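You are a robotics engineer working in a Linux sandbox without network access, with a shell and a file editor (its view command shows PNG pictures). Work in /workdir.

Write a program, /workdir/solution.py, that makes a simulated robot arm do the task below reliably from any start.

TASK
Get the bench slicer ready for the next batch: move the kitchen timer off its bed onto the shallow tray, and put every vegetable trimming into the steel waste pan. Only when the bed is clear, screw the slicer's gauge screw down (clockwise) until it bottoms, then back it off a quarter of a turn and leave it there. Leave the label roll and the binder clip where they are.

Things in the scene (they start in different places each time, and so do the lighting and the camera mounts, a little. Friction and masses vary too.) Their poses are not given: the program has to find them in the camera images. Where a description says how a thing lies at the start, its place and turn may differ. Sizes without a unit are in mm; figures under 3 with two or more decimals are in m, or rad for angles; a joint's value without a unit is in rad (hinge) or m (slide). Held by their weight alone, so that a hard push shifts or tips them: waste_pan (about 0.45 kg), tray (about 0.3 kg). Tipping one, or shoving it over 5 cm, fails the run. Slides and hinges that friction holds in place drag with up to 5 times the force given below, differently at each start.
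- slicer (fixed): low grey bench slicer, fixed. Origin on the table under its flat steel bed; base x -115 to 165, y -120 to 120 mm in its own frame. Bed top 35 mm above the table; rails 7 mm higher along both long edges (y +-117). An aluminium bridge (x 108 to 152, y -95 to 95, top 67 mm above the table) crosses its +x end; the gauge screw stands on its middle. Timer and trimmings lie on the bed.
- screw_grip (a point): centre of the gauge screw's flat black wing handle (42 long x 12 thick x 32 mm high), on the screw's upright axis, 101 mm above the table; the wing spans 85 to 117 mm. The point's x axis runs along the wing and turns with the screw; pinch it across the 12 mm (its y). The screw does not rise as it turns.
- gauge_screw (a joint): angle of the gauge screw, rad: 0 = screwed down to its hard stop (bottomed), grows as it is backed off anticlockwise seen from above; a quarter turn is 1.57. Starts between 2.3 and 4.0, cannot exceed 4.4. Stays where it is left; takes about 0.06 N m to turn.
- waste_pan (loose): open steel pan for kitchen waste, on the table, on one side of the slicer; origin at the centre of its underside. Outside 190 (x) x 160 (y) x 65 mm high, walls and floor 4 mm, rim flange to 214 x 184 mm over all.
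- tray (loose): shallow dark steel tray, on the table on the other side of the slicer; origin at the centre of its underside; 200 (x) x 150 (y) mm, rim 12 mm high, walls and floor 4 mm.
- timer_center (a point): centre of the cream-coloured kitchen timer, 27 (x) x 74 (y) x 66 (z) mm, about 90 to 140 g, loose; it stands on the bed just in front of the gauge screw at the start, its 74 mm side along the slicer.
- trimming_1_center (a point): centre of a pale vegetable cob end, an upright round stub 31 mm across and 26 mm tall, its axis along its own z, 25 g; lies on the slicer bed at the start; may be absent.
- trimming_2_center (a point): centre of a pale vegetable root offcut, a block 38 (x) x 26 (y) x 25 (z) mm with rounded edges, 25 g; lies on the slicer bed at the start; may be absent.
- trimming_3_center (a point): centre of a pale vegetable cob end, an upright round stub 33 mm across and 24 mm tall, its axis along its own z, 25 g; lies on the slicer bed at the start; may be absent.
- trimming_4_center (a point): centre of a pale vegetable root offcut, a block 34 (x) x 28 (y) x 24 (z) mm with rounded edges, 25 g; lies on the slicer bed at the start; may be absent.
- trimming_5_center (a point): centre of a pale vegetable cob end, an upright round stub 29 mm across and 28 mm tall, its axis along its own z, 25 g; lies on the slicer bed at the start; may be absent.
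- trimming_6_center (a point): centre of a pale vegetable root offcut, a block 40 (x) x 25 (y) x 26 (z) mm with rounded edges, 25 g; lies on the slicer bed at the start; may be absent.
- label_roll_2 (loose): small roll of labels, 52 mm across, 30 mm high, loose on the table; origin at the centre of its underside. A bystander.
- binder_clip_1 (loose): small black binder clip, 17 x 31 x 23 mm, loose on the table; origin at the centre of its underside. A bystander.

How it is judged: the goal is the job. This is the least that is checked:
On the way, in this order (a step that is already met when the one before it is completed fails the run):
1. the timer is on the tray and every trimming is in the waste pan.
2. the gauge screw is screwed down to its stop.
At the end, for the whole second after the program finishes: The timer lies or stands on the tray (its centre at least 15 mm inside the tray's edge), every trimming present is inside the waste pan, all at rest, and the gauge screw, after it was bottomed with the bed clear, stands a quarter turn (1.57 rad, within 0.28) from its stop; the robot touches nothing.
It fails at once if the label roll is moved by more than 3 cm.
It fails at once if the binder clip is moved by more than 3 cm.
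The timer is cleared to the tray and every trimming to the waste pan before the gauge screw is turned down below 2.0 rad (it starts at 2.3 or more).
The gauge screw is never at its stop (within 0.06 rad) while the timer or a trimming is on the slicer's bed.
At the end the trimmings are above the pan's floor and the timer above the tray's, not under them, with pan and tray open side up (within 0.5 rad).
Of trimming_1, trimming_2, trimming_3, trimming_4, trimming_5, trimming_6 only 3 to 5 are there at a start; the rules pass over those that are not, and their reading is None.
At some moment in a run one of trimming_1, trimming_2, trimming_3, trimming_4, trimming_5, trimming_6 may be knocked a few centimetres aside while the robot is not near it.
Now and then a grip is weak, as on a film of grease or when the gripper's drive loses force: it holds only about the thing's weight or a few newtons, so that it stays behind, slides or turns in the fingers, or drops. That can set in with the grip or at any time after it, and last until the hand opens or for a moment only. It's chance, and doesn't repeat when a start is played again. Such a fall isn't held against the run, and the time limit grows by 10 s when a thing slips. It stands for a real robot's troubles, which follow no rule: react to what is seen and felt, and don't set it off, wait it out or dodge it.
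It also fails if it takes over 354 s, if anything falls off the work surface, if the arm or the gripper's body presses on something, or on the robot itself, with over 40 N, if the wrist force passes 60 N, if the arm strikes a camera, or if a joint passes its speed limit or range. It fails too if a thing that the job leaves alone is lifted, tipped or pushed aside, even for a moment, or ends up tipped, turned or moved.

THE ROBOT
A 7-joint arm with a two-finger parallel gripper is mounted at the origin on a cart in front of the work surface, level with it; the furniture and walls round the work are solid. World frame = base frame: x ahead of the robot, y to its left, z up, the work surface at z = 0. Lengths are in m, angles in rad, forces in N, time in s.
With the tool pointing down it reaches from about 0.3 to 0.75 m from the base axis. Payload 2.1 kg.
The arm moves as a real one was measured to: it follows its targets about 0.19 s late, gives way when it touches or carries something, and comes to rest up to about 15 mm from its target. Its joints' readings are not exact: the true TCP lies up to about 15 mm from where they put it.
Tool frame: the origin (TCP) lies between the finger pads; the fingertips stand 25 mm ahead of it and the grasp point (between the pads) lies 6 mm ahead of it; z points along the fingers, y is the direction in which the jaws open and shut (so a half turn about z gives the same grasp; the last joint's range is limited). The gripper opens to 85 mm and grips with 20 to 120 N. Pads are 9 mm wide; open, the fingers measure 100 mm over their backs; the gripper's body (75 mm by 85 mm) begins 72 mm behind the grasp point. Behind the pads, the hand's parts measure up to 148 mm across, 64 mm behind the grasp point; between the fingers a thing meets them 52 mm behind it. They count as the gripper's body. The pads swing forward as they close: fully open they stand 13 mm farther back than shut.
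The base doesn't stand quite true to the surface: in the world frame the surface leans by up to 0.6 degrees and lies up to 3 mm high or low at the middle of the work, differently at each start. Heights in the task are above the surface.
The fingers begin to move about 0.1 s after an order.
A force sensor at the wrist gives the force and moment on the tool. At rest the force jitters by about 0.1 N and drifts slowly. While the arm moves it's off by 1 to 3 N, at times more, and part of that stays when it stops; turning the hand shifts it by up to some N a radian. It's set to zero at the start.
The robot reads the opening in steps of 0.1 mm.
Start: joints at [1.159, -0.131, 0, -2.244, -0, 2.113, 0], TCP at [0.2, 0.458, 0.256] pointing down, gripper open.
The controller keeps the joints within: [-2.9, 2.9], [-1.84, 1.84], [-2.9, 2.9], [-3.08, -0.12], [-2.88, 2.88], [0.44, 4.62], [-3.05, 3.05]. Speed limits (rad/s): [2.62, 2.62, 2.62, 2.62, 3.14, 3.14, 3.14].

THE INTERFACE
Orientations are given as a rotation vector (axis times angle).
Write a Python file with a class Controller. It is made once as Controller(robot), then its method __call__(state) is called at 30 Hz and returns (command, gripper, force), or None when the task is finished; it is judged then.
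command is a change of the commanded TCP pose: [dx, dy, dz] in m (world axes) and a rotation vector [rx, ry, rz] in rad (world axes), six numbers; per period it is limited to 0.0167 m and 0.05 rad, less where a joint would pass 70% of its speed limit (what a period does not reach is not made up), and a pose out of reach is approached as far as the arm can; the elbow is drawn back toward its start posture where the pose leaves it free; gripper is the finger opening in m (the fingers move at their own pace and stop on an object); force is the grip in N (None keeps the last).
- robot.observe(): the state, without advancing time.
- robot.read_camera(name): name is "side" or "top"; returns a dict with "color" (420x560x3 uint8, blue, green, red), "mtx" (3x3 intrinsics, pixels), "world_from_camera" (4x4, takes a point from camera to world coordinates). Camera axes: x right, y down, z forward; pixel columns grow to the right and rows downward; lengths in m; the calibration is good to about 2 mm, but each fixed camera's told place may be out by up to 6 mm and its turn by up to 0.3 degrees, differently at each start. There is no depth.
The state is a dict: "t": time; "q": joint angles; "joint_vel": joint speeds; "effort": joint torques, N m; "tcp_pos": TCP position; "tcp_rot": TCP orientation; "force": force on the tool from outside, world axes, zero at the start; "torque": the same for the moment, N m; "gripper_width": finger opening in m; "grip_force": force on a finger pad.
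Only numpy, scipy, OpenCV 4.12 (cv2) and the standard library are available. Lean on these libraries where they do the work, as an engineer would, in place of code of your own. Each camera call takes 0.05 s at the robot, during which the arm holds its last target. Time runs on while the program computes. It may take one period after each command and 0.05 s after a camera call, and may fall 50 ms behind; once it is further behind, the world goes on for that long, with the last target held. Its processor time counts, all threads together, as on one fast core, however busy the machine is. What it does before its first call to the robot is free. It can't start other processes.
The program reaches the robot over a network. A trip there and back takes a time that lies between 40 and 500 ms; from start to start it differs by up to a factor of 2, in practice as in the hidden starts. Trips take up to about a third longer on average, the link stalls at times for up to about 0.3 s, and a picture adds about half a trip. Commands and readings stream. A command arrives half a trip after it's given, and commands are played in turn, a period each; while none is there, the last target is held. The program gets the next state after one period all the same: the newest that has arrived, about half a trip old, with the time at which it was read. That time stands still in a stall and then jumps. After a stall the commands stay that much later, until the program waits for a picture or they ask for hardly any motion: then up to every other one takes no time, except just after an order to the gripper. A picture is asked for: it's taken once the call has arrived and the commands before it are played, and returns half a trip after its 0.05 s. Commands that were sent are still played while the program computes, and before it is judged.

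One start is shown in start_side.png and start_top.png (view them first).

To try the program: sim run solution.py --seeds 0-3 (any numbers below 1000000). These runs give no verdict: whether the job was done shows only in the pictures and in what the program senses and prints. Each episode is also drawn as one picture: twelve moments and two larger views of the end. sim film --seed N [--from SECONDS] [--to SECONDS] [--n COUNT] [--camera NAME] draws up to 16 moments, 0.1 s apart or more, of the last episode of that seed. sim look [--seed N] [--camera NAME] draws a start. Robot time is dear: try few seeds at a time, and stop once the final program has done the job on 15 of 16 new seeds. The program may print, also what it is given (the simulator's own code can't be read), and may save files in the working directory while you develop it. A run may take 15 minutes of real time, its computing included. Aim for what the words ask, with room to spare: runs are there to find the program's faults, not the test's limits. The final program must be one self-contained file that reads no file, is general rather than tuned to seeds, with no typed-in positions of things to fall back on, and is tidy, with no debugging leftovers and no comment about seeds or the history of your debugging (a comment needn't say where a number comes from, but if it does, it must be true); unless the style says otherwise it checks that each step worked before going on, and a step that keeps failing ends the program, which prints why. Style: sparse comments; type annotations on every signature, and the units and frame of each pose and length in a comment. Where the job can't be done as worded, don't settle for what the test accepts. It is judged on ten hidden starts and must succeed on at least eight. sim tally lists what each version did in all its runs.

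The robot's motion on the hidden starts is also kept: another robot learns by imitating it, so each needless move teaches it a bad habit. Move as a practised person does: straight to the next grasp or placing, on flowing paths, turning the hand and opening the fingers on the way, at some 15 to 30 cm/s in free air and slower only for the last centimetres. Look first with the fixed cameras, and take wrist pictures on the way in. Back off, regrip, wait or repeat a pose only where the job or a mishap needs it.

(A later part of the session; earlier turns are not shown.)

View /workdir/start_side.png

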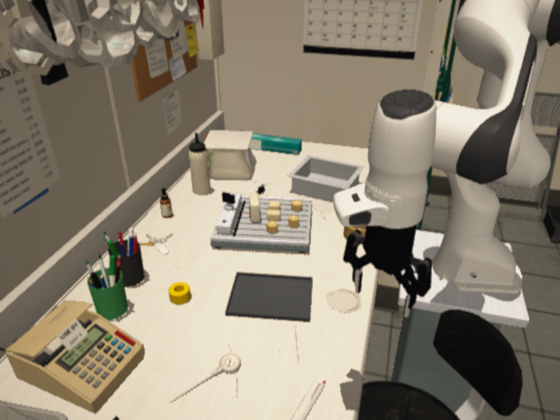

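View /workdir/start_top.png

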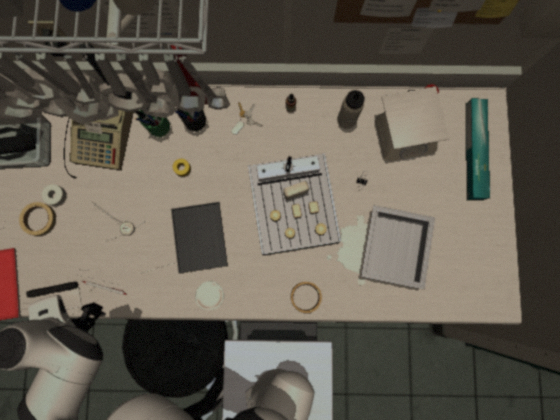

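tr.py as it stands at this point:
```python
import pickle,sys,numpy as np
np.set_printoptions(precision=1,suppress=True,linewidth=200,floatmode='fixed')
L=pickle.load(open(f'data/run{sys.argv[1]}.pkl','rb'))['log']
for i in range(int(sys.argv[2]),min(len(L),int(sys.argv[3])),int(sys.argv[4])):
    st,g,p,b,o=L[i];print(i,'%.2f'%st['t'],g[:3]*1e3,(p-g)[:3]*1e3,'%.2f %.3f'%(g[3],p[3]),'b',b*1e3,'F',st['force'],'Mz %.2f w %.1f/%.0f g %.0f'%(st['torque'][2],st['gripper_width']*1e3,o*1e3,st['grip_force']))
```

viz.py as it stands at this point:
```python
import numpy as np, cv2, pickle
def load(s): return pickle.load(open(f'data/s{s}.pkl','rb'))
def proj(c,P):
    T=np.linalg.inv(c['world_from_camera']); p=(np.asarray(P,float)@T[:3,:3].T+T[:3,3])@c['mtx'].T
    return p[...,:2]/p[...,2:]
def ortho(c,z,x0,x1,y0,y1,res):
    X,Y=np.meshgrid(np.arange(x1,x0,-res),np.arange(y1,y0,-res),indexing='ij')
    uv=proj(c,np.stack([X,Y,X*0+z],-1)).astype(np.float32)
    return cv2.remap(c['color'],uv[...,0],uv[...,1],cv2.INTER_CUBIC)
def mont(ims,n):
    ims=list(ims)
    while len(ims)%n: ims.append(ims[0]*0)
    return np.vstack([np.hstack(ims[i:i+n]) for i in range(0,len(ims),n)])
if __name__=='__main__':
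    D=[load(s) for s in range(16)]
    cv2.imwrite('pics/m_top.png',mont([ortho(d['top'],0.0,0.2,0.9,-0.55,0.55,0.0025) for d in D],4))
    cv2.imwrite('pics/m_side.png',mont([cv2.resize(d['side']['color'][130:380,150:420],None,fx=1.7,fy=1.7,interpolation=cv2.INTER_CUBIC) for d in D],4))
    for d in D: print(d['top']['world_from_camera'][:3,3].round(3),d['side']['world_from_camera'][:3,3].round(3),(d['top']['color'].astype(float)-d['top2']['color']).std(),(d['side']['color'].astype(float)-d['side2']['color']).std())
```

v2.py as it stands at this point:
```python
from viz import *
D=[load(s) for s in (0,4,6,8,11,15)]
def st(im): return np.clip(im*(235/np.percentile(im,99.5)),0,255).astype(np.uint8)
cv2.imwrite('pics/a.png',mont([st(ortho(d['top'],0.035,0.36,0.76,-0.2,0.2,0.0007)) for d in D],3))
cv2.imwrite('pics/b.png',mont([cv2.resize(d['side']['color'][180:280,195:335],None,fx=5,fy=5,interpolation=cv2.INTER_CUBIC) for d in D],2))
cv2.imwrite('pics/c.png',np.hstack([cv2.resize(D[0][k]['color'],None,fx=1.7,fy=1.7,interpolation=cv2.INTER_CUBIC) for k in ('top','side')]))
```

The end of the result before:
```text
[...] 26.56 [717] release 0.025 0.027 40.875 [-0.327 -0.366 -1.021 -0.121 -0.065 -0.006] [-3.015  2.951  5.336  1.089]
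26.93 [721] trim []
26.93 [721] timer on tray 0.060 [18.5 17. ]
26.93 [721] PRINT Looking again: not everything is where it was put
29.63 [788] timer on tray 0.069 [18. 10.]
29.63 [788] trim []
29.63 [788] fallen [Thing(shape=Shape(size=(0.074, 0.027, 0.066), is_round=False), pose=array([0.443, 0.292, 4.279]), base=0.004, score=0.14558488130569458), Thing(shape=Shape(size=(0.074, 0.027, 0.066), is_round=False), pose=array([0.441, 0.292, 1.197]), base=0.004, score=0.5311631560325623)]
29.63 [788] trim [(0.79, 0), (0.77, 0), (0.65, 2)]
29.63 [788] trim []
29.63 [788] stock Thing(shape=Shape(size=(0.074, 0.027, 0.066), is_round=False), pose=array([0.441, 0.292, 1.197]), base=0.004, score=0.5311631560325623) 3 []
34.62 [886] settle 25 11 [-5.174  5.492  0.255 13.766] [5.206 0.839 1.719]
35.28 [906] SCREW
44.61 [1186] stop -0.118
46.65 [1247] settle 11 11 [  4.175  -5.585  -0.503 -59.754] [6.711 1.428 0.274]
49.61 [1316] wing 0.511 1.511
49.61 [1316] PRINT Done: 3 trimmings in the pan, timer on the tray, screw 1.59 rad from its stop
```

```bash
cd /workdir; python3 tr.py 3 665 705 3; python3 tr.py 4 450 530 6; python3 tr.py 2 440 510 4; cat > vr.py <<'E'
import pickle,sys,cv2,numpy as np
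from viz import mont
A=[]
for a in sys.argv[1:]:
    s,i=a.split(':') if ':' in a else (a,-1)
    P=[p for p in pickle.load(open(f'data/run{s}.pkl','rb'))['pics'] if p[0]=='top']
    for n,p,st in (P if i=='a' else [P[int(i)]]):
        im=cv2.resize(p['color'][130:330,110:470],None,fx=1.65,fy=1.65,interpolation=cv2.INTER_CUBIC);cv2.putText(im,'%s t=%.1f'%(s,st['t']),(5,20),0,.6,(0,0,255),2);A.append(im)
cv2.imwrite('pics/a.png',mont(A,3))
E
python3 vr.py 1 2 3 4:a
```

View /workdir/pics/a.png

```text
665 24.82 [459.1 -31.6  79.9] [ 2.0  0.5 15.4] 1.92 1.929 b [ 5.3 -2.9  0.6] F [-0.0  0.4 -0.2] Mz -0.01 w 63.0/63 g 0
668 24.92 [459.1 -31.6  79.9] [ 1.7 -1.1  8.5] 1.92 1.928 b [ 5.3 -2.9  0.6] F [ 0.2 -0.2 -0.2] Mz 0.00 w 63.0/63 g 0
671 25.01 [459.1 -31.6  79.9] [ 1.5 -1.7  3.7] 1.92 1.928 b [ 5.3 -2.9  0.6] F [ 0.0  0.3 -0.1] Mz 0.00 w 63.0/0 g 0
674 25.12 [459.1 -31.6  79.9] [ 1.2 -1.7  0.7] 1.92 1.928 b [ 5.3 -2.9  0.6] F [ 0.0  0.2 -0.6] Mz -0.01 w 63.0/0 g 0
677 25.21 [459.1 -31.6  79.9] [ 1.2 -1.4  0.2] 1.92 1.928 b [ 4.8 -2.2  0.6] F [-0.1 -0.1  0.2] Mz -0.01 w 63.0/0 g 0
680 25.31 [459.1 -31.6  80.2] [ 1.4 -1.2 -0.0] 1.92 1.929 b [ 4.5 -2.0  0.6] F [-0.0  0.0 -0.1] Mz 0.00 w 57.1/0 g 0
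683 25.41 [459.1 -31.6  83.5] [ 1.4 -1.0 -3.4] 1.92 1.929 b [ 4.5 -2.0  0.6] F [ 0.1  0.2 -0.1] Mz 0.01 w 42.0/0 g 0
686 25.52 [458.8 -32.8  93.1] [  2.5   0.1 -12.0] 1.92 1.930 b [ 4.5 -2.0  0.6] F [ 0.4 -0.1  0.7] Mz -0.00 w 31.5/0 g 40
689 25.61 [456.7 -40.6 104.6] [  4.5   8.2 -23.5] 1.92 1.930 b [ 4.5 -2.0  0.6] F [-0.1  0.1 -0.4] Mz 0.00 w 31.5/0 g 40
692 25.71 [451.9 -59.0 111.6] [  9.4  26.7 -30.6] 1.91 1.931 b [ 4.5 -2.0  0.6] F [ 0.0 -0.0 -0.4] Mz 0.00 w 31.5/0 g 40
695 25.81 [445.3 -84.1 114.6] [ 16.7  51.4 -32.3] 1.90 1.930 b [ 4.5 -2.0  0.6] F [ 0.2  0.7 -0.8] Mz -0.01 w 33.4/0 g 9
698 25.90 [ 438.4 -110.3  117.0] [ 25.0  74.7 -30.1] 1.90 1.926 b [ 4.5 -2.0  0.6] F [ 0.4  0.8 -0.5] Mz 0.00 w 33.9/0 g 1
701 26.01 [ 431.5 -136.4  119.3] [ 31.4  90.3 -23.5] 1.89 1.915 b [ 4.5 -2.0  0.6] F [ 0.4  2.1 -1.1] Mz 0.01 w 15.7/50 g 0
704 26.12 [ 423.8 -157.8  122.2] [ 36.6  91.0 -17.0] 1.88 1.907 b [ 4.5 -2.0  0.6] F [ 0.3  2.3 -0.1] Mz -0.00 w 0.0/50 g 0
450 17.34 [479.5  11.1  80.1] [-1.1 -2.2  1.6] 1.22 1.227 b [ 5.3 -2.1  2.3] F [-0.1  0.0 -0.2] Mz 0.00 w 61.0/0 g 0
456 17.54 [479.5  11.1  82.0] [-0.9 -1.8 -0.3] 1.22 1.228 b [ 5.5 -1.7  1.7] F [ 0.0  0.0 -0.0] Mz 0.00 w 52.5/0 g 0
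462 17.74 [477.9   6.0 101.3] [  1.8   3.7 -18.7] 1.22 1.229 b [ 5.5 -1.7  1.7] F [ 0.7 -0.2  0.6] Mz -0.01 w 28.3/0 g 40
468 17.94 [466.9 -31.1 114.6] [ 13.5  41.6 -31.6] 1.22 1.230 b [ 5.5 -1.7  1.7] F [-0.1  0.2 -0.6] Mz 0.00 w 28.3/0 g 40
474 18.14 [451.8 -81.7 120.0] [ 32.6  88.1 -29.7] 1.22 1.224 b [ 5.5 -1.7  1.7] F [ 0.4  1.2 -0.5] Mz 0.01 w 30.3/0 g 7
480 18.32 [ 436.7 -132.3  125.3] [ 46.1 112.5 -19.6] 1.22 1.219 b [ 5.5 -1.7  1.7] F [ 0.3  1.1 -0.4] Mz 0.02 w 30.3/0 g 7
486 18.54 [ 421.6 -182.9  130.7] [ 47.1 103.9 -14.9] 1.22 1.214 b [ 5.5 -1.7  1.7] F [-0.2  0.3  0.3] Mz 0.01 w 30.3/0 g 7
492 18.74 [ 406.4 -234.1  134.6] [ 44.7 101.0 -14.3] 1.22 1.211 b [ 5.5 -1.7  1.7] F [ 0.1  0.0 -0.5] Mz -0.01 w 30.3/0 g 7
498 18.94 [ 390.9 -286.1  133.9] [ 42.3 104.1  -9.1] 1.22 1.211 b [ 5.5 -1.7  1.7] F [ 0.2 -0.5  0.0] Mz -0.01 w 30.3/0 g 7
504 19.14 [ 376.2 -335.3  118.6] [ 37.9 104.7  11.4] 1.22 1.212 b [ 5.5 -1.7  1.7] F [ 0.7  0.0 -0.6] Mz -0.00 w 30.3/0 g 7
510 19.34 [ 364.5 -374.5   92.1] [30.9 93.6 43.9] 1.22 1.214 b [ 5.5 -1.7  1.7] F [0.4 0.1 1.2] Mz 0.00 w 30.3/0 g 7
516 19.54 [ 362.1 -382.6   68.0] [15.0 55.6 59.4] 1.22 1.215 b [ 5.5 -1.7  1.7] F [-0.5  0.4  0.2] Mz 0.00 w 30.3/0 g 7
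522 19.74 [ 362.1 -382.6   56.4] [ 1.0 18.3 46.6] 1.22 1.215 b [ 5.5 -1.7  1.7] F [-1.0 -1.6 -0.6] Mz -0.01 w 30.3/0 g 7
528 19.94 [ 362.1 -382.6   54.1] [-4.5  2.8 19.3] 1.22 1.215 b [ 5.5 -1.7  1.7] F [ 0.1 -0.8 -0.9] Mz -0.00 w 30.3/0 g 7
440 17.83 [430.4 -30.3 123.8] [ -17.7 -152.1   -3.8] 1.60 1.617 b [ 4.2 -5.0  1.3] F [0.4 0.7 0.2] Mz -0.00 w 61.0/61 g 0
444 17.97 [436.7   5.3 123.9] [ -19.1 -152.6   -3.2] 1.60 1.619 b [ 4.2 -5.0  1.3] F [-0.5 -0.2 -0.3] Mz -0.01 w 61.0/61 g 0
448 18.10 [442.5  38.2 122.6] [ -19.9 -150.6   -1.3] 1.60 1.621 b [ 4.2 -5.0  1.3] F [ 0.2  0.6 -0.4] Mz -0.00 w 61.0/61 g 0
452 18.24 [445.6  56.0 113.9] [ -17.2 -131.3    7.8] 1.60 1.623 b [ 4.2 -5.0  1.3] F [1.2 0.2 0.2] Mz -0.01 w 61.0/61 g 0
456 18.37 [446.1  58.8 101.3] [ -12.8 -101.1   20.6] 1.60 1.625 b [ 4.2 -5.0  1.3] F [ 0.8 -0.7  0.7] Mz 0.00 w 61.0/61 g 0
460 18.50 [446.1  58.8  91.5] [ -9.8 -66.2  30.8] 1.60 1.625 b [ 4.2 -5.0  1.3] F [ 0.7  1.2 -0.7] Mz -0.01 w 61.0/61 g 0
464 18.63 [446.1  58.8  83.8] [ -7.3 -33.3  39.9] 1.60 1.625 b [ 4.2 -5.0  1.3] F [0.2 1.1 0.2] Mz 0.00 w 61.0/61 g 0
468 18.77 [446.1  58.8  80.4] [ -5.0 -10.3  40.6] 1.60 1.623 b [ 4.2 -5.0  1.3] F [0.8 1.8 1.0] Mz 0.01 w 61.0/61 g 0
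472 18.90 [446.1  58.8  80.1] [-3.9 -2.6 30.9] 1.60 1.620 b [ 4.2 -5.0  1.3] F [ 0.2  0.6 -0.0] Mz -0.01 w 61.0/61 g 0
476 18.97 [446.1  58.8  80.1] [-3.5 -2.4 24.7] 1.60 1.618 b [ 4.2 -5.0  1.3] F [ 0.2  0.8 -0.2] Mz -0.00 w 61.0/61 g 0
480 19.16 [446.1  58.8  80.1] [-2.9 -5.0  8.4] 1.60 1.614 b [ 4.2 -5.0  1.3] F [-0.0  0.1 -0.1] Mz 0.01 w 61.0/61 g 0
484 19.28 [446.1  58.8  80.1] [-3.1 -5.5  2.2] 1.60 1.614 b [ 5.7 -2.3  1.1] F [-0.0 -0.1 -0.3] Mz -0.00 w 61.0/61 g 0
488 19.44 [446.1  58.8  80.1] [-3.0 -5.0  0.4] 1.60 1.614 b [ 6.7 -0.8  1.0] F [ 0.3 -0.2 -0.2] Mz 0.00 w 61.0/61 g 0
492 19.57 [446.1  58.8  80.1] [-2.2 -4.5  0.9] 1.60 1.614 b [ 6.7 -0.6  0.7] F [ 0.0  0.2 -0.1] Mz -0.01 w 61.0/61 g 0
496 19.71 [446.1  58.8  80.1] [-1.8 -4.5  1.1] 1.60 1.615 b [ 6.4 -0.5  0.4] F [-0.1 -0.3  0.1] Mz -0.01 w 61.0/61 g 0
500 19.84 [446.1  58.8  80.1] [-1.2 -3.5  1.5] 1.60 1.614 b [ 6.1 -0.6  0.1] F [-0.1 -0.4  0.1] Mz -0.00 w 61.0/0 g 0
504 19.98 [446.1  58.8  80.1] [-0.3 -1.4  2.1] 1.60 1.615 b [ 6.3 -0.2 -0.5] F [ 0.1 -0.2  0.2] Mz 0.01 w 61.0/0 g 0
508 20.09 [446.1  58.8  80.4] [ 0.2 -0.3  1.9] 1.60 1.615 b [ 6.5 -0.2 -0.8] F [-0.1  0.1  0.1] Mz -0.01 w 61.0/0 g 0
```

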